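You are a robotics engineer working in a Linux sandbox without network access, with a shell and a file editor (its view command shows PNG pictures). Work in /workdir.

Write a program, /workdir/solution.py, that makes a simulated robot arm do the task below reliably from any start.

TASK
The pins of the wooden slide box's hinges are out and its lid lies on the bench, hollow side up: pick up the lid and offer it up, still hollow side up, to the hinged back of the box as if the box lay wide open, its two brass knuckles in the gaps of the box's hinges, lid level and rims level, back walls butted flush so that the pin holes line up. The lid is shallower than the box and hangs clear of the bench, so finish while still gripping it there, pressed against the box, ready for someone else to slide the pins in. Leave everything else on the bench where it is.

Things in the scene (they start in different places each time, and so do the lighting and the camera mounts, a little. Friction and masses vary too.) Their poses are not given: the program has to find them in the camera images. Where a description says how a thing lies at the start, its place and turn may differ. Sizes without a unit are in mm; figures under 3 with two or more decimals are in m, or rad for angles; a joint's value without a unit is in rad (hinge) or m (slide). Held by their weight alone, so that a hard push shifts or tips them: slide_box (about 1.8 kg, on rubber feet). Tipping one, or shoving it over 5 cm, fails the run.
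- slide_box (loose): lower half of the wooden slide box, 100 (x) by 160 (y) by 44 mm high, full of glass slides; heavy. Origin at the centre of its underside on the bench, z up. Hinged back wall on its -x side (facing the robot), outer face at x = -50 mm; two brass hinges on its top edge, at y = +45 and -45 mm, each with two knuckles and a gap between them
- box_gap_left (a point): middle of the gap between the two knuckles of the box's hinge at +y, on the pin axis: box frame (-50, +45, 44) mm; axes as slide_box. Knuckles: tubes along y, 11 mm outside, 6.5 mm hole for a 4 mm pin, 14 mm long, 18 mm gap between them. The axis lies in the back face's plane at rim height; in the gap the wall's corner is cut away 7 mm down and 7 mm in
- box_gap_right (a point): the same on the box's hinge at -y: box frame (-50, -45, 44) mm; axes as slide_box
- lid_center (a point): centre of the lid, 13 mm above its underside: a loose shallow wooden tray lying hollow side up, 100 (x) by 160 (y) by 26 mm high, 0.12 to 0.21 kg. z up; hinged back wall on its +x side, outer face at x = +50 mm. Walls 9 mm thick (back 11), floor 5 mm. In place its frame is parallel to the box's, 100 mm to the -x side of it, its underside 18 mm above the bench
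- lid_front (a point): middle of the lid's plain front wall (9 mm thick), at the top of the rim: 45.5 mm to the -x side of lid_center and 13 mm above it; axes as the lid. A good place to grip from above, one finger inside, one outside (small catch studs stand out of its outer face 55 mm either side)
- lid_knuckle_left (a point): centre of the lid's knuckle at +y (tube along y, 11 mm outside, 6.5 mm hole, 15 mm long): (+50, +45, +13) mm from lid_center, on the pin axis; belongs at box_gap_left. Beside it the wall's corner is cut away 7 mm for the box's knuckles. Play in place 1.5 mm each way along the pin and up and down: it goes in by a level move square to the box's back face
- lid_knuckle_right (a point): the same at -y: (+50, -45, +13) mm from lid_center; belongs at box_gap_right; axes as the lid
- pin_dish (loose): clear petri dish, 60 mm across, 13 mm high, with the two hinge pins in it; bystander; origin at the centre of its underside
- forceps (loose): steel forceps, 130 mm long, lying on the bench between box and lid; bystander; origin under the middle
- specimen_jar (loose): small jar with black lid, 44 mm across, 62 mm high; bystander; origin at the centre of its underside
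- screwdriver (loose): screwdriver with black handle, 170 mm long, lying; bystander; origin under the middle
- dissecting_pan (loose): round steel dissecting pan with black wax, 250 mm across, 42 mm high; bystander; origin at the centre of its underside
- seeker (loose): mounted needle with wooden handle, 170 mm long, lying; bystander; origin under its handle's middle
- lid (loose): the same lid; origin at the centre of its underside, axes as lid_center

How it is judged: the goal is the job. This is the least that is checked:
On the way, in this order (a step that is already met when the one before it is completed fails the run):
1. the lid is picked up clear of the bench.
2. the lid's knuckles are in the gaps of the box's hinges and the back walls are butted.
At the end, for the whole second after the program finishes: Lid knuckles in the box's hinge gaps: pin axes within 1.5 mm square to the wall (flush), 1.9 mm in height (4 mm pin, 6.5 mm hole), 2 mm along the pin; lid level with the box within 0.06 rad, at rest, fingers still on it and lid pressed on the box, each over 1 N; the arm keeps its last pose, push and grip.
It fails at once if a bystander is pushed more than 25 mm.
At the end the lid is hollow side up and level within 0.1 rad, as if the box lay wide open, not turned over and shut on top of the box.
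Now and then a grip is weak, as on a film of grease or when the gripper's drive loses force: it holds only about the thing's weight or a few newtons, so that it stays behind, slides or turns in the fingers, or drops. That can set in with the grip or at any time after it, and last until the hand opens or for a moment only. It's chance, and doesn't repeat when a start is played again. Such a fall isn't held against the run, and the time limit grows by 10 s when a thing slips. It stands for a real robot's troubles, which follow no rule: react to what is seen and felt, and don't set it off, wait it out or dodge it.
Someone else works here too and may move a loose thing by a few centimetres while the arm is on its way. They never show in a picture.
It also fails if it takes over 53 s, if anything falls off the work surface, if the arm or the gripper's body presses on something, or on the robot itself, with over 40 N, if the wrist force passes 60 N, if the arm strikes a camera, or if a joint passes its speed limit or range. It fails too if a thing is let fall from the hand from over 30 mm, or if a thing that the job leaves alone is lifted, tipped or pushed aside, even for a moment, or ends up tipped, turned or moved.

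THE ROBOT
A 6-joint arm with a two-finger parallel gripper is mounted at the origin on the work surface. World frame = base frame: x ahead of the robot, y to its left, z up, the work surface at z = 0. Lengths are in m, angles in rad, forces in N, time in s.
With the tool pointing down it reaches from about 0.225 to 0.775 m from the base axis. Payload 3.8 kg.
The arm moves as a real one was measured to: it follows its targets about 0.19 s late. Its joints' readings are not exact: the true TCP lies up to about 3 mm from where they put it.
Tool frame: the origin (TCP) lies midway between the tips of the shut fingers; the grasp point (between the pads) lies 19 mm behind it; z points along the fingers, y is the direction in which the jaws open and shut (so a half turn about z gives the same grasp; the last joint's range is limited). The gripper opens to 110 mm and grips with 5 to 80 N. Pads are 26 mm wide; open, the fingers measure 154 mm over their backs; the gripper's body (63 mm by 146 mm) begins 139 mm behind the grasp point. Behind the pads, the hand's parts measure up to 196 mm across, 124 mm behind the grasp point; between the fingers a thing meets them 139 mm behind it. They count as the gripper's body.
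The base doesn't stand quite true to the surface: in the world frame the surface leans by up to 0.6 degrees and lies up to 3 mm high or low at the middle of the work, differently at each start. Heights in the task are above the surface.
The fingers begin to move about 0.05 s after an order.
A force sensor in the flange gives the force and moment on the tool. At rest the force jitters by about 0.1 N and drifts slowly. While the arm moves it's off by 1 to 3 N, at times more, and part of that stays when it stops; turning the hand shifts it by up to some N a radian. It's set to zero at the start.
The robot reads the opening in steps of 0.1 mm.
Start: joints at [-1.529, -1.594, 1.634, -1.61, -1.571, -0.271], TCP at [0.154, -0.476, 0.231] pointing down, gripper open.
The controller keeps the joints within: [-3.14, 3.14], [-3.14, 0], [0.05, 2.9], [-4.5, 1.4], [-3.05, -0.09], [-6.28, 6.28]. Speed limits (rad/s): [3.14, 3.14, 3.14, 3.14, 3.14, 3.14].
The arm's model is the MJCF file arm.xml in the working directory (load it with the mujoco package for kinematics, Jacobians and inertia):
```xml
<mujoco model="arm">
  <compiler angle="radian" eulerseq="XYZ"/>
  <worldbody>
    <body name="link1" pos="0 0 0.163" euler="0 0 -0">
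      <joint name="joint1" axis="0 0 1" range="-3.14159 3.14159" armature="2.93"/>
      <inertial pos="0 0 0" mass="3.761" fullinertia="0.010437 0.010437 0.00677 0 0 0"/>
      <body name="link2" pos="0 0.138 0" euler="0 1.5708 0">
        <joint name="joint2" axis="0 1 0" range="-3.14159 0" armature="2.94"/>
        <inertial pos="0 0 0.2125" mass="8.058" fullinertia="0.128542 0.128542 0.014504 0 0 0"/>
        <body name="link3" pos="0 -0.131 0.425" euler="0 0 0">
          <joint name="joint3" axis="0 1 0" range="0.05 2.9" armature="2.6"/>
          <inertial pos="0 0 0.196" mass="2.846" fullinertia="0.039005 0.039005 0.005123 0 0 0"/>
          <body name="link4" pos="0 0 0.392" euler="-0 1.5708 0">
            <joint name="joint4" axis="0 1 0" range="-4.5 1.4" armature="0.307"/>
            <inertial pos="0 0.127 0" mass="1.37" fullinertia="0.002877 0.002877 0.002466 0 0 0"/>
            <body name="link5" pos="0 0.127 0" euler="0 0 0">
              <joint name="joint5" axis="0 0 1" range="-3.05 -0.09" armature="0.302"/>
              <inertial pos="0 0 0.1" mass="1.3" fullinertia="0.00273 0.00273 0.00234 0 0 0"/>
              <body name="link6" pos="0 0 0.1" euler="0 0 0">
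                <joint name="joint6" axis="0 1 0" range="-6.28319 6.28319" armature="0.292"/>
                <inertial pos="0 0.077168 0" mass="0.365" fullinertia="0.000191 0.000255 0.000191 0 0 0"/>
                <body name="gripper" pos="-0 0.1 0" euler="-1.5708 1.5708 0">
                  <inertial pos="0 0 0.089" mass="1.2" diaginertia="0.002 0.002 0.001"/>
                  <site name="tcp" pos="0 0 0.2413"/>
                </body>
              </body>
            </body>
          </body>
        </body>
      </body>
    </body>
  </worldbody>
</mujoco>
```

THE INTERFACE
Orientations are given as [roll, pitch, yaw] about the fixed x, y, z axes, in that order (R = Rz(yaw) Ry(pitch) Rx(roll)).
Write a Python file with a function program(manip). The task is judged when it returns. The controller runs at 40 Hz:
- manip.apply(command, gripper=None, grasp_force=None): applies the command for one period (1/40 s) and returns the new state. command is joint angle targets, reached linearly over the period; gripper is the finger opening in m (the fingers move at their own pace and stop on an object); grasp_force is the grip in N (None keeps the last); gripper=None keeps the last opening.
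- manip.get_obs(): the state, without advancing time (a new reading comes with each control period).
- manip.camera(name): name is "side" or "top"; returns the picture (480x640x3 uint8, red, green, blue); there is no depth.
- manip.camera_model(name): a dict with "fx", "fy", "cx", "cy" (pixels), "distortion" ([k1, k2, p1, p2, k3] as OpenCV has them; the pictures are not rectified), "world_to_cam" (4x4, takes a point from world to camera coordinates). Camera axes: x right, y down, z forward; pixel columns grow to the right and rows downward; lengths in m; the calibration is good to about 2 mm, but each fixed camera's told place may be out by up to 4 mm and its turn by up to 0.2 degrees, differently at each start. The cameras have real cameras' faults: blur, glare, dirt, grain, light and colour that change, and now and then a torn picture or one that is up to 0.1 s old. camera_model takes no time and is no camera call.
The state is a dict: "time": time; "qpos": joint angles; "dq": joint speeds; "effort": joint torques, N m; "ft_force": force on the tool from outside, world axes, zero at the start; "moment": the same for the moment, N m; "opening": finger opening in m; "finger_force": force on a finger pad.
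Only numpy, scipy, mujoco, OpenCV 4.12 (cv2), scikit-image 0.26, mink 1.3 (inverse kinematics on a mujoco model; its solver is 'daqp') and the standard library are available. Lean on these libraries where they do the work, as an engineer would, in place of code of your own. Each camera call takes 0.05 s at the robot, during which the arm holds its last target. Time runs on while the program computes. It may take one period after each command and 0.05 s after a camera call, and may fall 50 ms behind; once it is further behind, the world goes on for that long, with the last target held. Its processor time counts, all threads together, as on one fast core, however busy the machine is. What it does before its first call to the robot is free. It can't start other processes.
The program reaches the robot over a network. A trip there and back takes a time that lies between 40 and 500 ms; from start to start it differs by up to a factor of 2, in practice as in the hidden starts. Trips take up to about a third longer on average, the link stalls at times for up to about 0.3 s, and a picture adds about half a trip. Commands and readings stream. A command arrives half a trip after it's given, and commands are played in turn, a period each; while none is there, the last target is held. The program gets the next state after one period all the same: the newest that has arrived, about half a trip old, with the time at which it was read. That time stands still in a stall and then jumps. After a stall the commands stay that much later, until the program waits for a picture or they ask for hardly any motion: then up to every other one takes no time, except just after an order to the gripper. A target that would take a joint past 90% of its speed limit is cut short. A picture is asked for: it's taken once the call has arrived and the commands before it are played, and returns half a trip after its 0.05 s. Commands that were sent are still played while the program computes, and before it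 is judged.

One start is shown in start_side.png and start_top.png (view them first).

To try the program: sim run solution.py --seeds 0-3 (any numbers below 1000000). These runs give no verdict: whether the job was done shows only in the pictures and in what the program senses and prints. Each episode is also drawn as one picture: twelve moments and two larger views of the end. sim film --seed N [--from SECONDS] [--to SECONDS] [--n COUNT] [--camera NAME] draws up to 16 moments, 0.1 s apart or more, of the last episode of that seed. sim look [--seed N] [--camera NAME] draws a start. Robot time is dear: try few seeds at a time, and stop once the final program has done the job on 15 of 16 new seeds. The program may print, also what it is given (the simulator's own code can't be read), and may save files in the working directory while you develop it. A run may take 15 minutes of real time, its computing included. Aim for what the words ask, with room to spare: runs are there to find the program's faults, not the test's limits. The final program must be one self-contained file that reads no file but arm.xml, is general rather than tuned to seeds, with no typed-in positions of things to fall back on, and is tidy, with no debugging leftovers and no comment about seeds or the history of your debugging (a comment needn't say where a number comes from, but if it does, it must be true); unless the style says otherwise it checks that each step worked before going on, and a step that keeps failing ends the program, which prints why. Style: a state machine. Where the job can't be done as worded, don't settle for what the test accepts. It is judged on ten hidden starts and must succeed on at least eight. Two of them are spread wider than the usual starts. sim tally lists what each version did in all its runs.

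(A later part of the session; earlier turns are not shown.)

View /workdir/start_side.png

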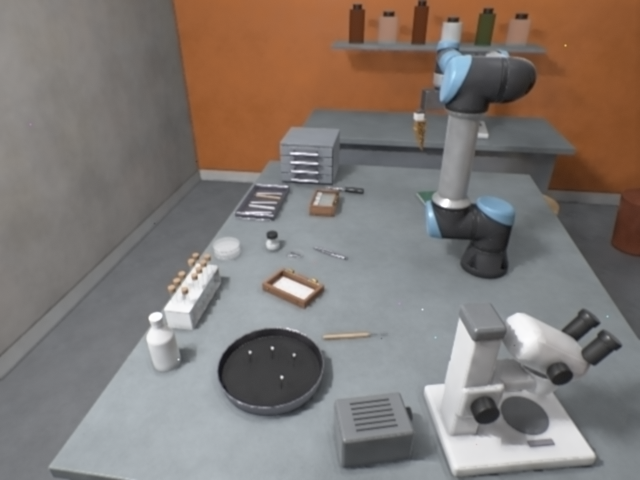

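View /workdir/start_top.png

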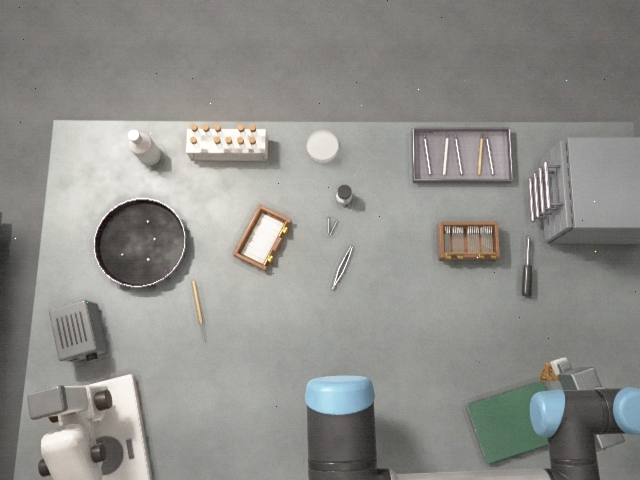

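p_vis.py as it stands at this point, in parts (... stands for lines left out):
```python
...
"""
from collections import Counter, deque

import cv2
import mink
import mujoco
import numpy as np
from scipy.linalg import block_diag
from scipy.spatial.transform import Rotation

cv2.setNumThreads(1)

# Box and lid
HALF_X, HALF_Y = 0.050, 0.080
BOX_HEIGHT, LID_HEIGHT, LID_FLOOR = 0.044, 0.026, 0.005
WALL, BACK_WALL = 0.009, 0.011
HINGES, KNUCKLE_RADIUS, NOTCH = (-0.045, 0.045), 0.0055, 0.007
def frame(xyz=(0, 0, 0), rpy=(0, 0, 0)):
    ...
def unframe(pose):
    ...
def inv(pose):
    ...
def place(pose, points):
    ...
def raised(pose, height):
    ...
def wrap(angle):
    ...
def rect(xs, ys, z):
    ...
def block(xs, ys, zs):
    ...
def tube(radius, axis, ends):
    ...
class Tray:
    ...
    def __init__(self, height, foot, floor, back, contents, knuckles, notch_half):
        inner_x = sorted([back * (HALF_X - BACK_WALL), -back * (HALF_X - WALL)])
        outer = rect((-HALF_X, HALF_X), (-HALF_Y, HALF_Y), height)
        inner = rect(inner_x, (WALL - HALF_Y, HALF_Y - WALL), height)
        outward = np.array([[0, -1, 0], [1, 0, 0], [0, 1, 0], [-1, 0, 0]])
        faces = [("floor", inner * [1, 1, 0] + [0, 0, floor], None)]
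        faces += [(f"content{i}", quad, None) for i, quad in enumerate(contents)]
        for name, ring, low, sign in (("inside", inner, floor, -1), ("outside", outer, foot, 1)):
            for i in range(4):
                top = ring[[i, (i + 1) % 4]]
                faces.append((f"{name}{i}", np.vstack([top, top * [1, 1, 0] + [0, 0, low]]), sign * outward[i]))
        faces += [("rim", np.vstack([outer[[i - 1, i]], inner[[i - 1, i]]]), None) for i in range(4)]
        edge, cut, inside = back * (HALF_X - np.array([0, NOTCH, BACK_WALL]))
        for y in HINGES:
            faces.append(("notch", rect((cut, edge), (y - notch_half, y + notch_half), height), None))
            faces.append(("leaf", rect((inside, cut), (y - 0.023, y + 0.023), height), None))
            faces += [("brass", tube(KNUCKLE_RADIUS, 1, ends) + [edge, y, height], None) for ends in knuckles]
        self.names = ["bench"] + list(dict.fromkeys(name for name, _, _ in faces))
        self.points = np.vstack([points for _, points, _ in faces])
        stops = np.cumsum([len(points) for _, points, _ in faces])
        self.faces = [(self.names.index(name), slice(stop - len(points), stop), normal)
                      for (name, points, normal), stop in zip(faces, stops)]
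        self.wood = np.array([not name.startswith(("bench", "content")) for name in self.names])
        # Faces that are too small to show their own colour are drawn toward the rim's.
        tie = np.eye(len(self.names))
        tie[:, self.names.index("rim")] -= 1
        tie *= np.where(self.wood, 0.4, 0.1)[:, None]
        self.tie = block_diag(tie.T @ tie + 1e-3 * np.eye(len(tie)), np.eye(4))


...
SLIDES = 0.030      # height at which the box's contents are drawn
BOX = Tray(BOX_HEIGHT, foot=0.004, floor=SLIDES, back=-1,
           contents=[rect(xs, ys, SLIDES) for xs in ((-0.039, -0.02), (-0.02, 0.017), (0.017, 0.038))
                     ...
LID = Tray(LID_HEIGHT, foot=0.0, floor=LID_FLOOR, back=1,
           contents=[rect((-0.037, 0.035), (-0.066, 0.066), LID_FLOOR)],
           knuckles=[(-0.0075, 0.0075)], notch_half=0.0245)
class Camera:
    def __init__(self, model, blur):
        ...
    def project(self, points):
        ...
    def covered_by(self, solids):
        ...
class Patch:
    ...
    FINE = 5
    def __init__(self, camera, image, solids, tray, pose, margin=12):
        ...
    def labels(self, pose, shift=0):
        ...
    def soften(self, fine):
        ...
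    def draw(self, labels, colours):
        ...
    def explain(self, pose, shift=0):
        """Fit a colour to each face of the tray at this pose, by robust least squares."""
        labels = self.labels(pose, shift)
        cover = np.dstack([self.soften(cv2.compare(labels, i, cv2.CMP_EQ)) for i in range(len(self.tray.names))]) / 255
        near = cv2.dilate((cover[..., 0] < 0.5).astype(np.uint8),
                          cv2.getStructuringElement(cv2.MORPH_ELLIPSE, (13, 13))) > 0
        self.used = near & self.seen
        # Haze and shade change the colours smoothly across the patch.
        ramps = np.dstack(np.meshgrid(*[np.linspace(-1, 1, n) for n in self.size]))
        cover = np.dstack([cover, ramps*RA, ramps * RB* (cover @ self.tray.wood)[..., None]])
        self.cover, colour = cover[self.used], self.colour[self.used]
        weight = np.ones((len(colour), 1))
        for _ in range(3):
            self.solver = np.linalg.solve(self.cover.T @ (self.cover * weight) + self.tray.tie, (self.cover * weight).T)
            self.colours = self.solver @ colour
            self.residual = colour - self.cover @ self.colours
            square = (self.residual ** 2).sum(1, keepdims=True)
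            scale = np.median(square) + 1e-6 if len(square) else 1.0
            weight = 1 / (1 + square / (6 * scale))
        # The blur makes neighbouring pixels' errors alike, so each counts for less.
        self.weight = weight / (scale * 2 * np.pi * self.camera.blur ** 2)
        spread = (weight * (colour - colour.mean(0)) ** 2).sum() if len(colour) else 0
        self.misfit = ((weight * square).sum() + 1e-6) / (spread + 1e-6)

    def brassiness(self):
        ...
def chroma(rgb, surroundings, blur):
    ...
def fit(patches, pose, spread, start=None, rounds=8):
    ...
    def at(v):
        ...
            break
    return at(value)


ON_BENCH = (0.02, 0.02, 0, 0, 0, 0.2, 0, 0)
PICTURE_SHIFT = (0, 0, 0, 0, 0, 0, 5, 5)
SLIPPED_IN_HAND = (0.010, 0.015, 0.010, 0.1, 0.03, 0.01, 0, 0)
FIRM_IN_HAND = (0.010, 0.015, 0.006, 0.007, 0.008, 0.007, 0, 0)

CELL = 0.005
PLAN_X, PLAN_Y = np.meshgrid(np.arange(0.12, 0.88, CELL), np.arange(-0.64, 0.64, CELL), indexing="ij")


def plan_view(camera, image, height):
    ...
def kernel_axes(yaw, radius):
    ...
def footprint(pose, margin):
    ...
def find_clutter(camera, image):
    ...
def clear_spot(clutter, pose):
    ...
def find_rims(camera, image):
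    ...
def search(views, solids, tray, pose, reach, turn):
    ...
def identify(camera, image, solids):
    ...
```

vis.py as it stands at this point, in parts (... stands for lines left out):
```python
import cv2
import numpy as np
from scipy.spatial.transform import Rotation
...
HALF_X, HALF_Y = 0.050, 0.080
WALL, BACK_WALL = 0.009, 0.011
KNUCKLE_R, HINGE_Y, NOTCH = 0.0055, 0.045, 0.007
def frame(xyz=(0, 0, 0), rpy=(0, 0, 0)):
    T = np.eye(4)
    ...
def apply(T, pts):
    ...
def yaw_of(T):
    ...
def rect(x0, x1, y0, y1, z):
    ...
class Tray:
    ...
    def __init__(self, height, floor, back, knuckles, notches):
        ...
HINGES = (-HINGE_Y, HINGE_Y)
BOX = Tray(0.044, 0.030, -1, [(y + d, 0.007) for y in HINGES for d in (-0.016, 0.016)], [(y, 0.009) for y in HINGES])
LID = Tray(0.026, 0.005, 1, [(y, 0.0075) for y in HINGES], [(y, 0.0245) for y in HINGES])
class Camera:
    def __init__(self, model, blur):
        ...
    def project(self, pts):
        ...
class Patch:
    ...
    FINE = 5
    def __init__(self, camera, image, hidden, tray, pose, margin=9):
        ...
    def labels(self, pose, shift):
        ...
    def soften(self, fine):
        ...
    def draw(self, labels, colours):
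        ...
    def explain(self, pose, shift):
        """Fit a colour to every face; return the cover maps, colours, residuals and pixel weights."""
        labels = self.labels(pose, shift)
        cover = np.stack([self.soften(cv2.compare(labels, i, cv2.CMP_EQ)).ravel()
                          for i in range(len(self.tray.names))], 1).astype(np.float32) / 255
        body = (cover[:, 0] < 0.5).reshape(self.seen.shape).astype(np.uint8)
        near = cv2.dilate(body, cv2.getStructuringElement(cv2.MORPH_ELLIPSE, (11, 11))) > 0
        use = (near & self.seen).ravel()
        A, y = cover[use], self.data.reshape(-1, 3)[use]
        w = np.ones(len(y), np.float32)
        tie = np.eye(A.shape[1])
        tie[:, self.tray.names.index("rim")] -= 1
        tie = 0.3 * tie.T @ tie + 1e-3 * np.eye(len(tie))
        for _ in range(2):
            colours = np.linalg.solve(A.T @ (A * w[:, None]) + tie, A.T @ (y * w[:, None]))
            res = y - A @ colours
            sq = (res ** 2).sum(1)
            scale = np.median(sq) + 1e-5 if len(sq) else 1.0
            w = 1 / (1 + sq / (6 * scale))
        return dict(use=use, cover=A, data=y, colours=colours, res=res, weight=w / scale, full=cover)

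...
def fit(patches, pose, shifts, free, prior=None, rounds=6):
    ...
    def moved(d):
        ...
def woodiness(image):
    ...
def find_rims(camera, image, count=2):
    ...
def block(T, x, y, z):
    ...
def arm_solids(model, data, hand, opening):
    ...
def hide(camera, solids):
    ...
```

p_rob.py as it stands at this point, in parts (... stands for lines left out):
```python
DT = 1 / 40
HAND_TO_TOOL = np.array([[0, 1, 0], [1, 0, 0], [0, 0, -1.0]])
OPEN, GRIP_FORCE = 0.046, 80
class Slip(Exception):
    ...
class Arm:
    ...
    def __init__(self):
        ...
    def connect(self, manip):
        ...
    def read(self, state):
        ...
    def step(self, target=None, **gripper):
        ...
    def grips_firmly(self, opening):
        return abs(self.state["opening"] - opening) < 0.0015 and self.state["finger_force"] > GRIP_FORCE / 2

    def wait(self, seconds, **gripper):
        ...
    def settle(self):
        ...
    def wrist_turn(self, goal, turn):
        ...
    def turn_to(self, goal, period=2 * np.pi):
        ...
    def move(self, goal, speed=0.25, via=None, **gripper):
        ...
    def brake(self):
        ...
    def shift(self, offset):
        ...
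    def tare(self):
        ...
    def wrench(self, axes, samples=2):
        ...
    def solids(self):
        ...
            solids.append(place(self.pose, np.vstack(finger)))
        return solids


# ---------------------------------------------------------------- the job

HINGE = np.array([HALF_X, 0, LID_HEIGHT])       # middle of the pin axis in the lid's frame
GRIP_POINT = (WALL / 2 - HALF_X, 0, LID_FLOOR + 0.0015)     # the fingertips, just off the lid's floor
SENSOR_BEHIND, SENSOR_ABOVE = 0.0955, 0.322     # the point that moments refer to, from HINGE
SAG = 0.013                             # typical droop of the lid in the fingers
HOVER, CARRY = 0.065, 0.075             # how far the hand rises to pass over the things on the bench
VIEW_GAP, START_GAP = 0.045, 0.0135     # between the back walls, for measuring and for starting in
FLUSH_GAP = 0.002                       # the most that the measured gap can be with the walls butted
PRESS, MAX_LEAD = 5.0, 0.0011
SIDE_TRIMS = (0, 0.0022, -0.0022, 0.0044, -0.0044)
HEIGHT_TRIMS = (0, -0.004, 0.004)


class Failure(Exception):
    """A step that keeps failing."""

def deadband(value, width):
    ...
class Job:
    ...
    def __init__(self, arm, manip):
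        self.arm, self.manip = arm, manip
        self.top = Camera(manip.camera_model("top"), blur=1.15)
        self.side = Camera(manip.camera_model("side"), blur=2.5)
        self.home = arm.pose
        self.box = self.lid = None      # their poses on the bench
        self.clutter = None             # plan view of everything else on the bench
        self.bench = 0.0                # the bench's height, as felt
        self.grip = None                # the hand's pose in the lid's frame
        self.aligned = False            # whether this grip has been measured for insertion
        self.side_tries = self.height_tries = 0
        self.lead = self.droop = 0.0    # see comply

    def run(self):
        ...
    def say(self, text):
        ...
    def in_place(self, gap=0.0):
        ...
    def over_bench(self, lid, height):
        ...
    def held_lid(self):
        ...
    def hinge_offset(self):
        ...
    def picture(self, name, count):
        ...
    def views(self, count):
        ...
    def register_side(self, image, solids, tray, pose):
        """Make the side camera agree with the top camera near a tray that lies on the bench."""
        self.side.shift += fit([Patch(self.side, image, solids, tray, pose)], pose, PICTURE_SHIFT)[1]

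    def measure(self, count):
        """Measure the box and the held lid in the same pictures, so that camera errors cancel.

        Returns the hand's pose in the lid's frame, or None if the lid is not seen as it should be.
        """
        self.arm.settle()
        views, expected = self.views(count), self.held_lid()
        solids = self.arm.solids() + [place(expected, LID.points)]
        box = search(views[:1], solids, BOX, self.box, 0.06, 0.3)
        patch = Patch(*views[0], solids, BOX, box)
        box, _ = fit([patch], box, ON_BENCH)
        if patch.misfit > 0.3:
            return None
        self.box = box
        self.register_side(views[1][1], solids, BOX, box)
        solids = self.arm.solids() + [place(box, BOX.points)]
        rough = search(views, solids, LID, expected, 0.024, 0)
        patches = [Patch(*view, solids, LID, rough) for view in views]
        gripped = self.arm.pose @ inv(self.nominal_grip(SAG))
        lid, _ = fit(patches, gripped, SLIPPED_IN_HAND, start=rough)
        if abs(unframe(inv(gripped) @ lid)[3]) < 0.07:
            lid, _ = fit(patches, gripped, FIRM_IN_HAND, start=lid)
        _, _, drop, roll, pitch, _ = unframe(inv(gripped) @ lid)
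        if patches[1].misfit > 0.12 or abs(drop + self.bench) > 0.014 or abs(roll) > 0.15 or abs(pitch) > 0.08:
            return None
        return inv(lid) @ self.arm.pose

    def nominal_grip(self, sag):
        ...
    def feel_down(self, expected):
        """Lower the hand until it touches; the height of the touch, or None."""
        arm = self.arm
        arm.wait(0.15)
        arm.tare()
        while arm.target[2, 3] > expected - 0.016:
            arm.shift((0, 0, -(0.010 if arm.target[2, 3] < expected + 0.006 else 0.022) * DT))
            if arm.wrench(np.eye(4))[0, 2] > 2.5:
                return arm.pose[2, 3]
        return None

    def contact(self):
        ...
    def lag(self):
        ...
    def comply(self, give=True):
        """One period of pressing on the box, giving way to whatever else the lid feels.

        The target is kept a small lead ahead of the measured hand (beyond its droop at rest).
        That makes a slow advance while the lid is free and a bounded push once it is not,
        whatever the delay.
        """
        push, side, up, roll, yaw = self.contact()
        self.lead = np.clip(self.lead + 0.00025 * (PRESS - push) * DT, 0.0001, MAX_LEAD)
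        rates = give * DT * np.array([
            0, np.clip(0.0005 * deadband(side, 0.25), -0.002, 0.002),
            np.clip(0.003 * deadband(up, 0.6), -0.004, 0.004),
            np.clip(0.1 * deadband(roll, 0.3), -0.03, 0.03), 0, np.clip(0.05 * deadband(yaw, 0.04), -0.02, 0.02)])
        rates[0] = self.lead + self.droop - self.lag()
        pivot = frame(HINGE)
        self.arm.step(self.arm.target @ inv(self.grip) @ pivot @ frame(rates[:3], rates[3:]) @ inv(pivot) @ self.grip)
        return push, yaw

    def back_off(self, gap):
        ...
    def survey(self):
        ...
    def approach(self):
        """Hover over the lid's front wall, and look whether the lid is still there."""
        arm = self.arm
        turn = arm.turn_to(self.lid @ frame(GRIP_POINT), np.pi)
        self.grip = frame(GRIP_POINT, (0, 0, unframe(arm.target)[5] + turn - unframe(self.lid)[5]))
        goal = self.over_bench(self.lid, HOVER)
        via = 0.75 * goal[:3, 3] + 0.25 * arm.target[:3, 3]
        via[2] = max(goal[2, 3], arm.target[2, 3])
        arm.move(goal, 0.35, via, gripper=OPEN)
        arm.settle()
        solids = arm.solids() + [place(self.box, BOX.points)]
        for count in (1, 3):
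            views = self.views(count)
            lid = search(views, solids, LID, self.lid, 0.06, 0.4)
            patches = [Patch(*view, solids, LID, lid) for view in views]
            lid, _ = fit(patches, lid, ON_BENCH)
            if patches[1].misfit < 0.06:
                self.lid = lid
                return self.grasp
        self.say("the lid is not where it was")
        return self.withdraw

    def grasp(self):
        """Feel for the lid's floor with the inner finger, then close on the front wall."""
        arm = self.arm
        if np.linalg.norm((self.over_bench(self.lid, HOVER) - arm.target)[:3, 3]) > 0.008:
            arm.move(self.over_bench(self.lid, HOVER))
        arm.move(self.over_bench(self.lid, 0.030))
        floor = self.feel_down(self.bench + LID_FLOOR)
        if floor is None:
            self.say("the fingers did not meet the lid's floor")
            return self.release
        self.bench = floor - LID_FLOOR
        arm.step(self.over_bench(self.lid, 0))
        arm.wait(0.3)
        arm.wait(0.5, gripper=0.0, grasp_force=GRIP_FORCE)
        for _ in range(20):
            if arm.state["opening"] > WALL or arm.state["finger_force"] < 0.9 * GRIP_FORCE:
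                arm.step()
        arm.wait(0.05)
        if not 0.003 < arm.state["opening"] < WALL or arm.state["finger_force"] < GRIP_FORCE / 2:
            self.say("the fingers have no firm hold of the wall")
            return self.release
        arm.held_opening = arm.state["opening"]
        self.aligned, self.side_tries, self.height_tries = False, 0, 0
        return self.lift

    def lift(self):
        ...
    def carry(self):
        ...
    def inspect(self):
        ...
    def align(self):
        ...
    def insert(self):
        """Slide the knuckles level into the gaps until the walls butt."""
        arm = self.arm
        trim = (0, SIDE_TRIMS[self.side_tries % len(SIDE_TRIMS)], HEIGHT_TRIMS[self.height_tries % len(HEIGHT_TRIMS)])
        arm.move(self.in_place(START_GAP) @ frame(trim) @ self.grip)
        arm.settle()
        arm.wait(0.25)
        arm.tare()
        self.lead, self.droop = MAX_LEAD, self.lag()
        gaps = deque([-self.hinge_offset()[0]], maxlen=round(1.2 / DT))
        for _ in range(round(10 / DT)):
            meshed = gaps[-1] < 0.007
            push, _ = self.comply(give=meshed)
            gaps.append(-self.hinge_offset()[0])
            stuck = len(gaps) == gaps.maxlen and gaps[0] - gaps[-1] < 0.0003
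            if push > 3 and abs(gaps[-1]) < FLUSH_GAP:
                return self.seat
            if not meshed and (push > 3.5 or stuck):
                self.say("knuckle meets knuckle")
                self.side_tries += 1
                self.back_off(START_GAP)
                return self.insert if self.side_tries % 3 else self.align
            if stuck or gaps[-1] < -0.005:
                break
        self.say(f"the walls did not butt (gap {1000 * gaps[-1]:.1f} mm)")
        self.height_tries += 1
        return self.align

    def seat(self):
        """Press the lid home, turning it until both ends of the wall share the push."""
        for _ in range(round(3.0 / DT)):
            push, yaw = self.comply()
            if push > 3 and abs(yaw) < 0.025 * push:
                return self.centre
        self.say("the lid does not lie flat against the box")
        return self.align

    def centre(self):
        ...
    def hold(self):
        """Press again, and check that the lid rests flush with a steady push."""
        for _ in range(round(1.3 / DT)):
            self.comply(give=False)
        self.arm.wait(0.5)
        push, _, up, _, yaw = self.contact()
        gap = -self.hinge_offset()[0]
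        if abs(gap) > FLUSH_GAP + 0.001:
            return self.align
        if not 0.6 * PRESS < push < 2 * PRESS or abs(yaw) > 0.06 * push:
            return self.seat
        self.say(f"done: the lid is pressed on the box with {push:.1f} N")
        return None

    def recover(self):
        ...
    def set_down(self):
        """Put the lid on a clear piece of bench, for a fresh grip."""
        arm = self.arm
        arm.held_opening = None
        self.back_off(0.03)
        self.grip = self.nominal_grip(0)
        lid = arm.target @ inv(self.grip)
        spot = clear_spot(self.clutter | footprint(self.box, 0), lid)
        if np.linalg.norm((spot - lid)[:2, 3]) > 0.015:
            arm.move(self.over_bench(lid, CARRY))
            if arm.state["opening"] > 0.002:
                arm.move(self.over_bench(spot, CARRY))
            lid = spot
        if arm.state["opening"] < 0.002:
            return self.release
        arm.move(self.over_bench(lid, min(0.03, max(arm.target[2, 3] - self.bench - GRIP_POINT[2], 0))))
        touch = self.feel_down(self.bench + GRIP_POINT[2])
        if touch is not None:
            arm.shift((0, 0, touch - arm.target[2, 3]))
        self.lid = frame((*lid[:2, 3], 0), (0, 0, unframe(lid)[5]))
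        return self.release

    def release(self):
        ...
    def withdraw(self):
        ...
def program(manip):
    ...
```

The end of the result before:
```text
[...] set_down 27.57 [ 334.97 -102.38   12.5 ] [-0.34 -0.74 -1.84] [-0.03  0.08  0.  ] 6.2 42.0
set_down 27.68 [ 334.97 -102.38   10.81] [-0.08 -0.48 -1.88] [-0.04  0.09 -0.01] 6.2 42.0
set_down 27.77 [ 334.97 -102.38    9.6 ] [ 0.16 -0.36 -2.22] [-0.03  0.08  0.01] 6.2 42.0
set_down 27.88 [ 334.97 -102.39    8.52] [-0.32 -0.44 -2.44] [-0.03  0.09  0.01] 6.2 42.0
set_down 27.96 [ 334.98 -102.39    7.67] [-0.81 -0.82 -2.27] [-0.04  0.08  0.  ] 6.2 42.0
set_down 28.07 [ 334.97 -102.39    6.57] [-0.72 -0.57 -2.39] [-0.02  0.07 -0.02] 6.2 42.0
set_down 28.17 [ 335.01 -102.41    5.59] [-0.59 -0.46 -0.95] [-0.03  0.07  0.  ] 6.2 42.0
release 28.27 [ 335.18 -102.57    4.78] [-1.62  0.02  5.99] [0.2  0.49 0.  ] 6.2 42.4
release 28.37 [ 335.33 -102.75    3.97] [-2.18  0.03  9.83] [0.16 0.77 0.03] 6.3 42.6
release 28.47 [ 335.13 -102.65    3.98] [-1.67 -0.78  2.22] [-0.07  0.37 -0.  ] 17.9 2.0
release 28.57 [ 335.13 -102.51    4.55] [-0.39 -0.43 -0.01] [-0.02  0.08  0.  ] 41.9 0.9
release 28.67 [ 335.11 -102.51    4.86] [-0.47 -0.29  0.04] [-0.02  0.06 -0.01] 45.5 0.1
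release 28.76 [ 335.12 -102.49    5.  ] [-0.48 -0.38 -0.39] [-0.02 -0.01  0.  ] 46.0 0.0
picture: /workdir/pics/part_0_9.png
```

```bash
cd /workdir; python - <<'E'
import pickle,numpy as np
np.set_printoptions(precision=2,suppress=True,linewidth=200)
L=pickle.load(open('data/r3124955.pkl','rb'))['log']
last=None
for i,(tag,T,H,o) in enumerate(L):
    k=(tag,round(o['opening']*1e3,1),round(o['finger_force']/3))
    if k!=last and o['opening']<0.012 and o['time']<34: print(tag,round(o['time'],2),H[:3,3]*1e3,round(o['opening']*1e3,1),round(o['finger_force'],1))
    last=k
E
```

View /workdir/pics/part_0_9.png

```text
grasp 8.58 [637.26 185.04   3.14] 10.0 0.2
grasp 8.61 [637.37 184.93   3.18] 6.4 77.2
grasp 8.62 [637.36 184.92   3.17] 6.4 80.0
lift 8.86 [637.34 184.92   3.17] 6.4 80.0
carry 9.56 [637.64 184.94  54.94] 6.4 80.0
inspect 11.46 [ 351.74 -103.94   78.11] 6.4 80.0
inspect 11.53 [ 351.24 -108.27   78.12] 5.6 63.7
inspect 11.56 [ 351.14 -109.29   78.12] 6.3 33.4
inspect 11.58 [ 351.05 -110.11   78.11] 7.3 18.8
inspect 11.6 [ 351.02 -110.58   78.12] 7.5 16.2
recover 11.63 [ 350.98 -111.32   78.13] 7.0 14.4
recover 11.66 [ 350.96 -111.75   78.15] 5.8 13.8
recover 11.68 [ 350.95 -112.09   78.17] 3.4 0.0
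recover 11.71 [ 350.94 -112.37   78.19] 2.1 0.0
recover 11.72 [ 350.95 -112.51   78.21] 1.5 0.0
recover 11.75 [ 350.93 -112.68   78.21] 0.8 0.0
recover 11.78 [ 350.92 -112.85   78.22] 0.5 0.0
release 12.13 [ 350.89 -113.24   78.23] 0.5 0.0
release 12.28 [ 350.89 -113.24   78.22] 1.0 0.0
release 12.31 [ 350.89 -113.24   78.22] 5.2 0.0
grasp 22.14 [ 347.44 -106.26    4.95] 11.9 0.2
grasp 22.18 [ 347.55 -106.26    5.06] 6.2 49.7
grasp 22.2 [ 347.49 -106.23    5.06] 4.7 80.2
grasp 22.22 [ 347.49 -106.23    5.07] 4.6 80.1
lift 22.43 [ 347.4  -106.18    5.1 ] 4.6 80.0
carry 23.12 [ 347.86 -106.55   56.83] 4.6 80.1
inspect 23.35 [ 347.67 -106.59   76.95] 4.6 80.1
inspect 24.48 [ 350.68 -113.     80.04] 6.2 42.1
recover 24.56 [ 350.68 -113.     80.04] 6.2 42.1
set_down 25.07 [ 349.95 -113.06   77.1 ] 6.2 42.1
release 28.27 [ 335.18 -102.57    4.78] 6.2 42.4
release 28.3 [ 335.24 -102.64    4.52] 6.3 42.5
release 28.39 [ 335.34 -102.79    3.8 ] 6.4 41.6
release 28.42 [ 335.31 -102.78    3.79] 7.0 23.5
release 28.44 [ 335.2  -102.72    3.86] 11.3 1.8
grasp 33.91 [360.03 -99.18   4.91] 8.5 5.1
grasp 33.93 [360.01 -99.18   4.93] 5.4 70.0
grasp 33.96 [359.98 -99.18   4.94] 4.7 80.1
grasp 33.98 [359.97 -99.17   4.94] 4.6 80.1
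```

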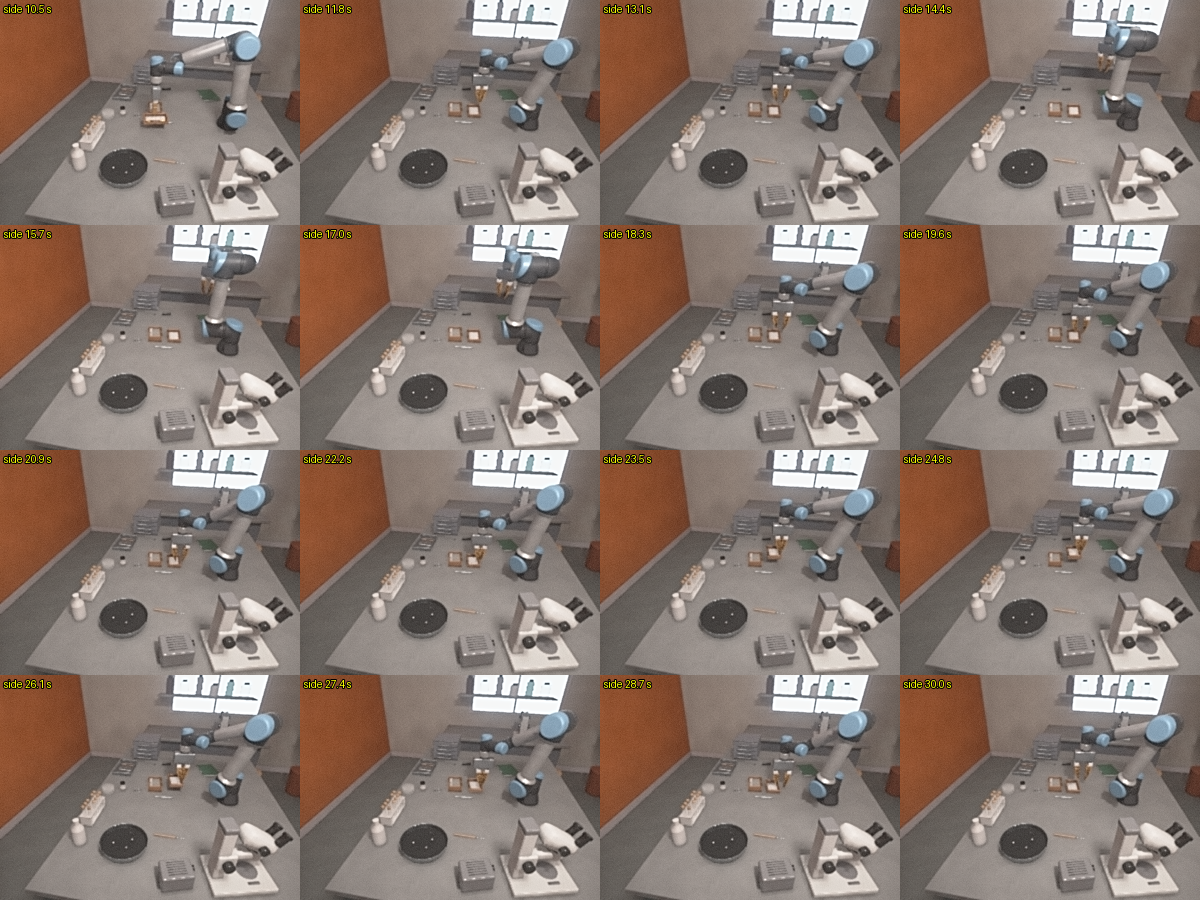

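```bash
cd /workdir; python - <<'E'
import pickle,numpy as np,glob
np.set_printoptions(precision=1,suppress=True,linewidth=200)
for f in sorted(glob.glob('data/r*.pkl')):
    L=pickle.load(open(f,'rb'))['log']
    for i in range(1,len(L)):
        if L[i][0]=='lift' and L[i-1][0]=='grasp':
            j=i-1
            while L[j][0]=='grasp': j-=1
            g=L[j+1:i]; F=np.array([l[3]['ft_force'][2] for l in g]); z=np.array([l[2][2,3] for l in g])
            n=[l[3]['opening']*1e3 for l in L[i:] if l[0] in('insert','seat','centre','hold')]
            print(f,'open %.1f'%(L[i][3]['opening']*1e3),'later',np.array([min(n),max(n)]),'z-zmin %.1f'%((z[-1]-z.min())*1e3),'peak %.0f'%(F.max()-F[30]),'end %.1f'%(F[-1]-F[30]),'j6 %.1f'%L[i][3]['qpos'][5],np.array([l[3]['opening']*1e3 for l in L[i-16:i:2]]))
E
```

```text
data/r1711654.pkl open 6.4 later [6.4 6.4] z-zmin 2.8 peak 17 end -1.9 j6 1.1 [35.2 23.   7.3  6.4  6.4  6.4  6.4  6.4]
data/r1811657.pkl open 6.4 later [6.4 6.4] z-zmin 2.2 peak 11 end -0.8 j6 0.8 [30.9 12.1  6.4  6.4  6.4  6.4  6.4  6.4]
data/r1911658.pkl open 6.4 later [6.4 6.4] z-zmin 2.2 peak 11 end -0.5 j6 -1.3 [33.2 17.2  6.4  6.4  6.4  6.4  6.4  6.4]
data/r2011655.pkl open 6.4 later [6.4 6.4] z-zmin 2.3 peak 10 end -0.9 j6 -1.2 [35.2 17.1  6.4  6.4  6.4  6.4  6.4  6.4]
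data/r2115345.pkl open 6.4 later [6.4 6.4] z-zmin 2.5 peak 15 end -0.4 j6 0.3 [40.1 30.9 14.4  6.4  6.4  6.4  6.4  6.4]
data/r2215342.pkl open 6.4 later [6.4 6.4] z-zmin 2.2 peak 12 end -1.1 j6 -0.4 [33.2 17.1  6.4  6.4  6.4  6.4  6.4  6.4]
data/r2315527.pkl open 6.4 later [6.4 6.4] z-zmin 2.2 peak 11 end -0.2 j6 -1.1 [30.9 14.4  6.4  6.4  6.4  6.4  6.4  6.4]
data/r2415350.pkl open 6.4 later [6.4 6.4] z-zmin 2.3 peak 13 end -0.8 j6 -1.2 [39.4 30.9 12.1  6.4  6.4  6.4  6.4  6.4]
data/r2524958.pkl open 6.4 later [6.4 6.4] z-zmin 2.5 peak 11 end -0.1 j6 -0.7 [39.2 26.1  8.3  6.4  6.4  6.4  6.4  6.4]
data/r2624954.pkl open 6.4 later [6.4 6.4] z-zmin 2.8 peak 18 end -1.2 j6 0.9 [43.  29.  11.9  6.4  6.4  6.4  6.4  6.4]
data/r2724956.pkl open 6.4 later [6.4 6.4] z-zmin 2.4 peak 13 end -1.2 j6 -0.3 [43.  29.  14.2  6.4  6.4  6.4  6.4  6.4]
data/r2827314.pkl open 6.4 later [6.4 6.4] z-zmin 2.2 peak 10 end 0.5 j6 0.3 [39.2 26.1  8.5  6.4  6.4  6.4  6.4  6.4]
data/r2927320.pkl open 6.4 later [6.4 6.4] z-zmin 2.2 peak 11 end -0.6 j6 -0.7 [36.9 20.1  7.1  6.4  6.4  6.4  6.4  6.4]
data/r3027317.pkl open 6.4 later [6.4 6.4] z-zmin 2.9 peak 20 end -2.2 j6 -0.7 [46.  36.9 20.1  7.1  6.4  6.4  6.4  6.4]
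data/r3124955.pkl open 6.4 later [4.6 4.6] z-zmin 2.3 peak 12 end -2.0 j6 -0.7 [45.5 34.4 16.9  6.4  6.4  6.4  6.4  6.4]
data/r3124955.pkl open 4.6 later [4.6 4.6] z-zmin 3.7 peak 12 end -1.7 j6 0.8 [45.4 34.4 16.9  6.2  4.6  4.6  4.6  4.6]
data/r3124955.pkl open 4.6 later [4.6 4.6] z-zmin 3.2 peak 8 end -2.3 j6 0.8 [44.4 31.8 14.2  5.4  4.6  4.6  4.6  4.6]
```

```bash
cd /workdir; cat > t12.py <<'E'
import os; os.environ['OPENBLAS_NUM_THREADS']='1'
import pickle,glob,time,sys
import p_vis as V
from p_vis import *
np.set_printoptions(precision=1,suppress=True,linewidth=200,floatmode='fixed',sign=' ')
for f in sorted(glob.glob('data/r*.pkl'))[8:]:
  for V.RA,V.RB in((0,0),(1,0)):
    d=pickle.load(open(f,'rb')); S=d['shots'][2:4]; s=S[0]
    cams=[Camera(d['cm']['top'],1.15),Camera(d['cm']['side'],2.5)]; cams[1].shift=s['shift']
    views=[(c,x['im'].astype(np.float32)) for c,x in zip(cams,S)]; so=s['solids']+[place(s['box'],BOX.points)]
    p0=[Patch(c,x['im'].astype(np.float32),[],LID,s['lid']) for c,x in zip(cams,d['shots'])]; [p.explain(s['lid']) for p in p0]
    l=search(views,so,LID,s['lid'],.06,.4); P=[Patch(*v,so,LID,l) for v in views]; l2,_=fit(P,l,ON_BENCH); m=[p.misfit*100 for p in P]
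    w=[]
    for off in((.015,0,0),(0,.02,0),(.05,.05,0)):
        T=l2@frame(off); Q=[Patch(*v,so,LID,T) for v in views]; [q.explain(T) for q in Q]; w+=[q.misfit*100 for q in Q]
    print(f,s['shift'],unframe(inv(s['lid'])@l2)[[0,1,5]]*1e3,'survey',np.array([p.misfit*100 for p in p0]),'hover',np.array(m),P[0].used.sum(),'wrong',np.array(w))
E
python t12.py
```

```text
data/r2524958.pkl [-2.7  0.0] [ 0.6 -0.0  3.2] survey [ 1.6  0.7] hover [ 2.8  0.5] 18 wrong [ 21.5   4.3  90.0   6.5  71.1  46.4]
data/r2524958.pkl [-2.7  0.0] [ 1.1  0.2  3.5] survey [ 1.5  0.6] hover [ 2.4  0.5] 18 wrong [ 20.3   3.4   1.4   9.0  31.9  15.9]
data/r2624954.pkl [-0.4  0.8] [-0.7 -0.4 -0.9] survey [ 0.8  0.8] hover [ 0.6  1.4] 1083 wrong [ 12.4   7.7  18.9   5.7  32.9  21.3]
data/r2624954.pkl [-0.4  0.8] [-0.7 -0.4 -1.2] survey [ 0.7  0.7] hover [ 0.6  1.3] 1084 wrong [ 12.7   6.9  18.1   4.8  39.4  20.8]
data/r2724956.pkl [ 0.7 -1.0] [14.4 -5.9 -2.7] survey [ 1.0  1.3] hover [ 1.8  1.6] 1478 wrong [ 22.7   4.9  10.7   6.3  52.3  30.4]
data/r2724956.pkl [ 0.7 -1.0] [14.4 -6.2  2.4] survey [ 1.0  1.3] hover [ 2.0  1.5] 1478 wrong [ 21.9   3.9  16.8   7.9  45.7  13.9]
data/r2827314.pkl [-0.2 -1.2] [ 0.1  0.4 -1.9] survey [ 0.8  1.5] hover [ 0.5  1.7] 538 wrong [  0.9  17.2  30.6  21.2  32.6  61.5]
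data/r2827314.pkl [-0.2 -1.2] [-0.0  0.4 -1.2] survey [ 0.8  1.5] hover [ 0.5  1.7] 537 wrong [  0.9  13.6   4.4  21.2  15.7  31.7]
data/r2927320.pkl [-1.2 -0.9] [-0.3  0.1 -2.9] survey [ 0.9  1.2] hover [ 0.9  1.5] 795 wrong [  8.4  10.0   7.3  21.0  26.1  31.5]
data/r2927320.pkl [-1.2 -0.9] [-0.3  0.2 -3.2] survey [ 0.9  1.2] hover [ 0.8  1.5] 795 wrong [  8.2   8.4  12.5  19.7  23.3  31.2]
data/r3027317.pkl [ 1.9 -0.1] [-8.8 30.0  8.5] survey [ 3.8  0.6] hover [ 3.4  0.7] 1038 wrong [ 17.5   6.0  23.5  13.4  54.6  29.5]
data/r3027317.pkl [ 1.9 -0.1] [-8.5 29.8  7.9] survey [ 3.1  0.5] hover [ 2.2  0.7] 1041 wrong [ 19.4   5.7  21.8  14.6  46.8  21.2]
data/r3124955.pkl [ 0.7  3.3] [  4.7  21.5   8.6] survey [ 3.1  0.6] hover [ 4.5  0.5] 1423 wrong [ 28.5  10.1  36.6  16.7  10.0  23.3]
data/r3124955.pkl [ 0.7  3.3] [  4.8  21.4   8.1] survey [ 3.1  0.6] hover [ 4.8  0.5] 1425 wrong [ 31.8   9.3  35.1  14.9  13.8  25.6]
data/r3230657.pkl [ 1.1  1.8] [-0.3 -0.4  3.2] survey [ 1.0  7.5] hover [ 1.1  9.1] 2107 wrong [  8.3  11.6  28.1  33.1  40.0  35.9]
data/r3230657.pkl [ 1.1  1.8] [-0.4 -0.3  3.3] survey [ 1.0  4.6] hover [ 1.1  5.2] 2102 wrong [  7.8   5.9  36.8  25.4  39.4  22.6]
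```

```bash
cd /workdir; python - <<'E'
def sub(s,a,b):
    assert a in s,a
    return s.replace(a,b)
s=open('p_vis.py').read()
a=s.index("        # Haze and shade"); b=s.index("        self.cover, colour =")
s=s[:a]+s[b:]
s=sub(s,"block_diag(tie.T @ tie + 1e-3 * np.eye(len(tie)), np.eye(4))","tie.T @ tie + 1e-3 * np.eye(len(tie))")
s=sub(s,"from scipy.linalg import block_diag\n",""); s=sub(s,"RA=RB=1\n","")
s=sub(s,"(0.010, 0.015, 0.006, 0.007, 0.008, 0.007, 0, 0)","(0.010, 0.015, 0.001, 0.005, 0.005, 0.007, 0, 0)")
open('p_vis.py','w').write(s)
s=open('p_rob.py').read()
s=sub(s,"LID_FLOOR + 0.0015)","LID_FLOOR + 0.0007)")
s=sub(s,'''abs(self.state["opening"] - opening) < 0.0015 and self.state["finger_force"] > GRIP_FORCE / 2''','''abs(self.state["opening"] - opening) < 0.0015 and self.state["finger_force"] > 0.75 * GRIP_FORCE''')
s=sub(s,'''FLUSH_GAP = 0.002  ''','''FLUSH_GAP = 0.0028 ''')
s=sub(s,"PRESS, MAX_LEAD = 5.0, 0.0011\n","PRESS = 3.2                             # about half of what makes the box slide\nFAST_LEAD, SLOW_LEAD = 0.0012, 0.0006   # see Job.comply\n")
s=sub(s,'''near a tray that lies on the bench."""
        self.side.shift += fit([Patch(self.side, image, solids, tray, pose)], pose, PICTURE_SHIFT)[1]
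''','''near a tray that lies on the bench.

        The misfit that remains tells how hazy the picture is there.
        """
        patch = Patch(self.side, image, solids, tray, pose)
        self.side.shift += fit([patch], pose, PICTURE_SHIFT)[1]
        self.haze = min(patch.misfit, 0.2)
''')
s=sub(s,"        self.bench = 0.0 ","        self.haze = 0.0                 # see register_side\n        self.bench = 0.0 ")
s=sub(s,"patches[1].misfit < 0.06:","patches[1].misfit < 0.04 + 1.5 * self.haze:")
a=s.index("        gripped = self.arm.pose"); b=s.index("        return inv(lid) @ self.arm.pose")
s=s[:a]+'''        # The cameras' frame has the bench at height zero.
        gripped = raised(self.arm.pose @ inv(self.nominal_grip(SAG)), -self.bench)
        lid, _ = fit(patches, gripped, SLIPPED_IN_HAND, start=rough)
        _, _, rise, roll, pitch, _ = unframe(inv(gripped) @ lid)
        if patches[1].misfit > 0.1 + 3 * self.haze or abs(rise) > 0.016 or abs(roll) > 0.18 or abs(pitch) > 0.1:
            return None
        if abs(roll) < 0.075 and abs(rise) < 0.008:
            lid, _ = fit(patches, gripped, FIRM_IN_HAND, start=lid)
'''+s[b:]
s=sub(s,"while arm.target[2, 3] > expected - 0.016:","while arm.target[2, 3] > LID_FLOOR - 0.018:")
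s=sub(s,'''        self.bench = floor - LID_FLOOR
        arm.step(self.over_bench(self.lid, 0))
''','''        arm.step(self.over_bench(self.lid, floor - LID_FLOOR - self.bench))
''')
s=sub(s,'''arm.state["finger_force"] < GRIP_FORCE / 2:''','''not arm.grips_firmly(arm.state["opening"]):''')
s=sub(s,'''        arm.held_opening = arm.state["opening"]
''','''        if floor - LID_FLOOR < 0.009:       # any higher, and the lid lay on top of something
            self.bench = floor - LID_FLOOR
        arm.held_opening = arm.state["opening"]
''')
s=sub(s,"min(0.03, max(","min(0.022, max(")
s=sub(s,'''        self.lead = np.clip(self.lead + 0.00025 * (PRESS - push) * DT, 0.0001, MAX_LEAD)
''','''        most = FAST_LEAD if self.hinge_offset()[0] < -0.0035 else SLOW_LEAD
        self.lead = np.clip(self.lead + 0.0002 * (PRESS - push) * DT, 0.0001, most)
''')
s=sub(s,"= MAX_LEAD, self.lag()","= FAST_LEAD, self.lag()")
s=sub(s,"if push > 3 and abs(gaps[-1])","if push > 0.6 * PRESS and abs(gaps[-1])")
s=sub(s,'''        for _ in range(round(3.0 / DT)):
            push, yaw = self.comply()
            if push > 3 and abs(yaw) < 0.025 * push:
                return self.centre
''','''        steady = 0
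        for _ in range(round(4.0 / DT)):
            push, yaw = self.comply()
            steady = steady + 1 if push > 0.7 * PRESS and abs(yaw) < 0.03 * push else 0
            if steady == 6:
                return self.centre
''')
s=sub(s,"deadband(yaw, 0.04)","deadband(yaw, 0.02)").replace("np.clip(0.05 * deadband(yaw","np.clip(0.08 * deadband(yaw")
s=sub(s,"range(round(1.3 / DT))","range(round(1.5 / DT))")
s=sub(s,"or abs(yaw) > 0.06 * push","or abs(yaw) > 0.07 * push")
open('p_rob.py','w').write(s)
E
cat p_vis.py p_rob.py p_dev.py > dev.py; sim run dev.py --seeds 15-22 | grep -v drawn
```

```text
seed 15: ran (29.64 s, 1.03 s of it while the program computed)
  peaks (forces smoothed over 0.04 s; joint_speed as a share of its limit): {'wrist_N': 27.78, 'joint_speed': 0.54}
  printed:
      0.0 s  survey
     12.9 s  inspect [-4.43  7.09  3.94 -0.82  2.06  6.97]
     14.8 s  align [-4.22  7.19  2.91  0.51  2.22  6.54]
     14.8 s  insert
     22.1 s  seat  [-0.41 -0.03 -0.28] [ 2.16  0.39  0.73  0.03 -0.14] tilt [-0.16  0.92  0.02]
     22.8 s  centre  [-0.1  -0.12 -0.24] [ 4.11 -0.74  0.77  0.03  0.04] tilt [-0.65  1.63 -5.46]
     26.2 s  play in height 4.5 mm
     26.2 s  hold  [-0.9   0.02 -1.39] [ 0.3  -0.06  0.91 -0.13 -0.01] tilt [-0.13  0.23 -7.92]
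     28.2 s  done: the lid is pressed on the box with 3.9 N  [-0.11  0.04 -0.  ] [ 3.88  0.26  0.9  -0.16 -0.  ] tilt [-0.27  1.44 -7.63]
    file 3408175
seed 16: ran (25.87 s, 0.99 s of it while the program computed)
  peaks (forces smoothed over 0.04 s; joint_speed as a share of its limit): {'wrist_N': 11.29, 'joint_speed': 0.58}; upsets: ['lid was moved 20 mm at 2.8 s']
  printed:
      0.0 s  survey
     11.3 s  inspect [ 0.37 -7.05 -2.11 -1.16  0.52 13.06]
     12.9 s  align [-0.29 -7.   -2.15 -2.59 -0.35 12.34]
     12.9 s  insert
     19.1 s  seat  [-0.64  0.09 -0.4 ] [ 2.5   0.19  0.21 -0.02 -0.1 ] tilt [ 0.45  1.16 -0.19]
     19.3 s  centre  [-0.6   0.05 -0.5 ] [ 4.53  0.1   0.72 -0.01 -0.05] tilt [ 0.43  1.65 -0.79]
     22.5 s  play in height 3.9 mm
     22.5 s  hold  [-1.45  0.09 -0.91] [-0.02 -0.03 -0.36  0.18 -0.01] tilt [ 0.29  0.37 -1.64]
     24.5 s  done: the lid is pressed on the box with 3.2 N  [-0.68  0.   -0.49] [ 3.21 -0.45 -0.47  0.02  0.03] tilt [ 0.34  1.44 -1.86]
    file 3308174
seed 17: ran (36.77 s, 1.38 s of it while the program computed)
  peaks (forces smoothed over 0.04 s; joint_speed as a share of its limit): {'wrist_N': 43.53, 'joint_speed': 0.62}
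  printed:
      0.0 s  survey
     10.6 s  the grip gave way
     10.6 s  recover
     11.1 s  set_down
     13.4 s  release
     20.5 s  inspect [-5.69 -0.27 -0.81  1.44  6.16  9.98]
     22.3 s  align [-5.97 -0.11  0.02  3.66  4.67  8.29]
     22.3 s  insert
     29.6 s  seat  [-0.18  0.02 -0.42] [ 2.91  0.01  0.27  0.03 -0.08] tilt [-0.02  1.32 -0.09]
     29.8 s  centre  [-0.17  0.05 -0.46] [ 3.56 -0.08  0.61  0.05 -0.01] tilt [-0.04  1.48 -0.35]
     33.4 s  play in height 5.6 mm
     33.4 s  hold  [-0.99 -0.01 -2.67] [ 0.    0.05  0.16  0.24 -0.03] tilt [-0.01  0.32 -2.22]
     35.4 s  done: the lid is pressed on the box with 3.4 N  [-0.18  0.03 -1.67] [ 3.36  0.03  0.11  0.21 -0.02] tilt [-0.04  1.58 -2.13]
    file 3608176
seed 18: ran (28.54 s, 0.96 s of it while the program computed)
  peaks (forces smoothed over 0.04 s; joint_speed as a share of its limit): {'wrist_N': 12.77, 'joint_speed': 0.76}; upsets: ['lid was moved 35 mm at 3.3 s']
  printed:
      0.0 s  survey
     12.5 s  inspect [ 0.74  5.96 -0.5   0.53  5.4   6.44]
     14.2 s  align [ 0.84  6.03 -0.51  3.04  3.55  9.85]
     14.2 s  insert
     22.0 s  seat  [ 0.8   0.15 -0.62] [ 2.05  0.31  0.08 -0.24 -0.11] tilt [0.49 1.22 1.33]
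     22.4 s  centre  [ 0.96  0.06 -0.78] [ 4.73 -0.35  0.81 -0.18 -0.  ] tilt [ 0.28  1.91 -0.58]
     25.1 s  play in height 3.8 mm
     25.1 s  hold  [ 0.09  0.1  -2.89] [ 0.17  0.02  0.57 -0.17 -0.01] tilt [ 0.22  0.43 -2.17]
     27.1 s  done: the lid is pressed on the box with 3.3 N  [ 0.9   0.06 -2.2 ] [ 3.34 -0.48  0.73 -0.23  0.06] tilt [ 0.24  1.48 -2.28]
    file 3508179
seed 19: ran (29.41 s, 1.09 s of it while the program computed)
  peaks (forces smoothed over 0.04 s; joint_speed as a share of its limit): {'wrist_N': 15.84, 'joint_speed': 0.49}
  printed:
      0.0 s  survey
     11.5 s  inspect [ 2.88 -0.75  1.55 -3.42  4.03 16.53]
     13.4 s  align [ 2.73 -0.35 -0.3  -3.91  3.2  15.62]
     13.4 s  insert
     22.6 s  seat  [ 0.67 -0.33 -3.72] [ 2.41  0.12  0.18  0.08 -0.08] tilt [0.41 1.15 5.37]
     22.9 s  centre  [ 0.73 -0.37 -3.85] [ 4.42 -0.09  0.68  0.05 -0.05] tilt [0.34 1.67 4.78]
     26.0 s  play in height 4.5 mm
     26.0 s  hold  [-0.08 -0.39 -7.48] [ 0.72  0.23  2.14 -0.04 -0.01] tilt [0.15 0.21 3.48]
     28.0 s  done: the lid is pressed on the box with 3.5 N  [ 0.69 -0.38 -5.46] [ 3.53 -0.45  0.32  0.01  0.03] tilt [0.29 1.48 3.34]
    file 3711390
seed 20: ran (28.45 s, 1.0 s of it while the program computed)
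  peaks (forces smoothed over 0.04 s; joint_speed as a share of its limit): {'wrist_N': 14.64, 'joint_speed': 0.74}; upsets: ['lid was moved 26 mm at 3.2 s']
  printed:
      0.0 s  survey
     12.7 s  inspect [ 1.61 -2.91  1.91 -6.19 -1.12 12.69]
     14.5 s  align [ 1.52 -2.98  0.37 -2.59  1.37  8.78]
     14.5 s  insert
     21.8 s  seat  [-0.44  0.13 -0.3 ] [ 2.22  0.61  0.85 -0.12 -0.13] tilt [ 0.43  0.91 -0.12]
     22.5 s  centre  [-0.09  0.05  0.17] [ 3.81 -1.09 -0.07 -0.12  0.07] tilt [ 0.09  1.57 -5.82]
     25.0 s  play in height 2.2 mm
     25.0 s  hold  [-0.8   0.1  -2.18] [ 1.22  0.35  3.52 -0.15 -0.01] tilt [-0.16 -0.12 -7.78]
     27.0 s  done: the lid is pressed on the box with 3.3 N  [-0.22  0.07 -0.24] [ 3.31 -0.7   0.72 -0.04  0.1 ] tilt [ 0.05  1.2  -7.96]
    file 3811393
seed 21: ran (38.99 s, 1.44 s of it while the program computed)
  peaks (forces smoothed over 0.04 s; joint_speed as a share of its limit): {'wrist_N': 12.02, 'joint_speed': 0.67}
  printed:
      0.0 s  survey
      8.0 s  the fingers have no firm hold of the wall
      8.0 s  release
     13.9 s  the fingers have no firm hold of the wall
     13.9 s  release
     22.3 s  inspect [ 3.48 12.62  1.49  4.9   3.95  3.73]
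     24.1 s  align [ 2.56 12.9   1.48  6.15 -0.77  3.9 ]
     24.1 s  insert
     30.7 s  seat  [ 0.05  0.02 -0.39] [ 1.95  0.45 -0.15  0.01 -0.14] tilt [-0.12  1.13 -0.79]
     31.1 s  centre  [ 0.34 -0.01 -0.54] [ 3.7  -0.45  0.34  0.03  0.05] tilt [-0.42  1.62 -4.24]
     35.6 s  play in height 6.0 mm
     35.6 s  hold  [-0.51  0.01  0.13] [ 0.08 -0.01  0.2  -0.04  0.02] tilt [-0.16  0.41 -5.67]
     37.6 s  done: the lid is pressed on the box with 3.6 N  [0.38 0.1  0.95] [ 3.56  0.47  0.53 -0.07 -0.07] tilt [-0.17  1.61 -5.45]
    file 4011398
seed 22: ran (25.82 s, 0.86 s of it while the program computed)
  peaks (forces smoothed over 0.04 s; joint_speed as a share of its limit): {'wrist_N': 23.49, 'joint_speed': 0.63}
  printed:
      0.0 s  survey
     11.5 s  inspect [ 0.11  0.08  3.83  2.54 -0.27  8.47]
     12.9 s  align [0.03 0.24 3.37 5.09 0.51 8.33]
     12.9 s  insert
     19.2 s  seat  [ 0.    0.11 -0.4 ] [ 2.35  0.37  0.36 -0.12 -0.13] tilt [ 0.4   1.17 -0.92]
     19.4 s  centre  [ 0.07  0.01 -0.53] [ 4.99 -0.22  0.99 -0.18 -0.02] tilt [ 0.23  1.83 -2.54]
     22.5 s  play in height 3.5 mm
     22.5 s  hold  [-0.78  0.07 -1.35] [ 0.27  0.13  0.86 -0.24 -0.05] tilt [ 0.18  0.33 -3.88]
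     24.4 s  done: the lid is pressed on the box with 3.1 N  [-0.02  0.01 -0.52] [ 3.11 -0.36  0.72 -0.13  0.03] tilt [ 0.2   1.31 -4.02]
    file 3912352
8 run
```

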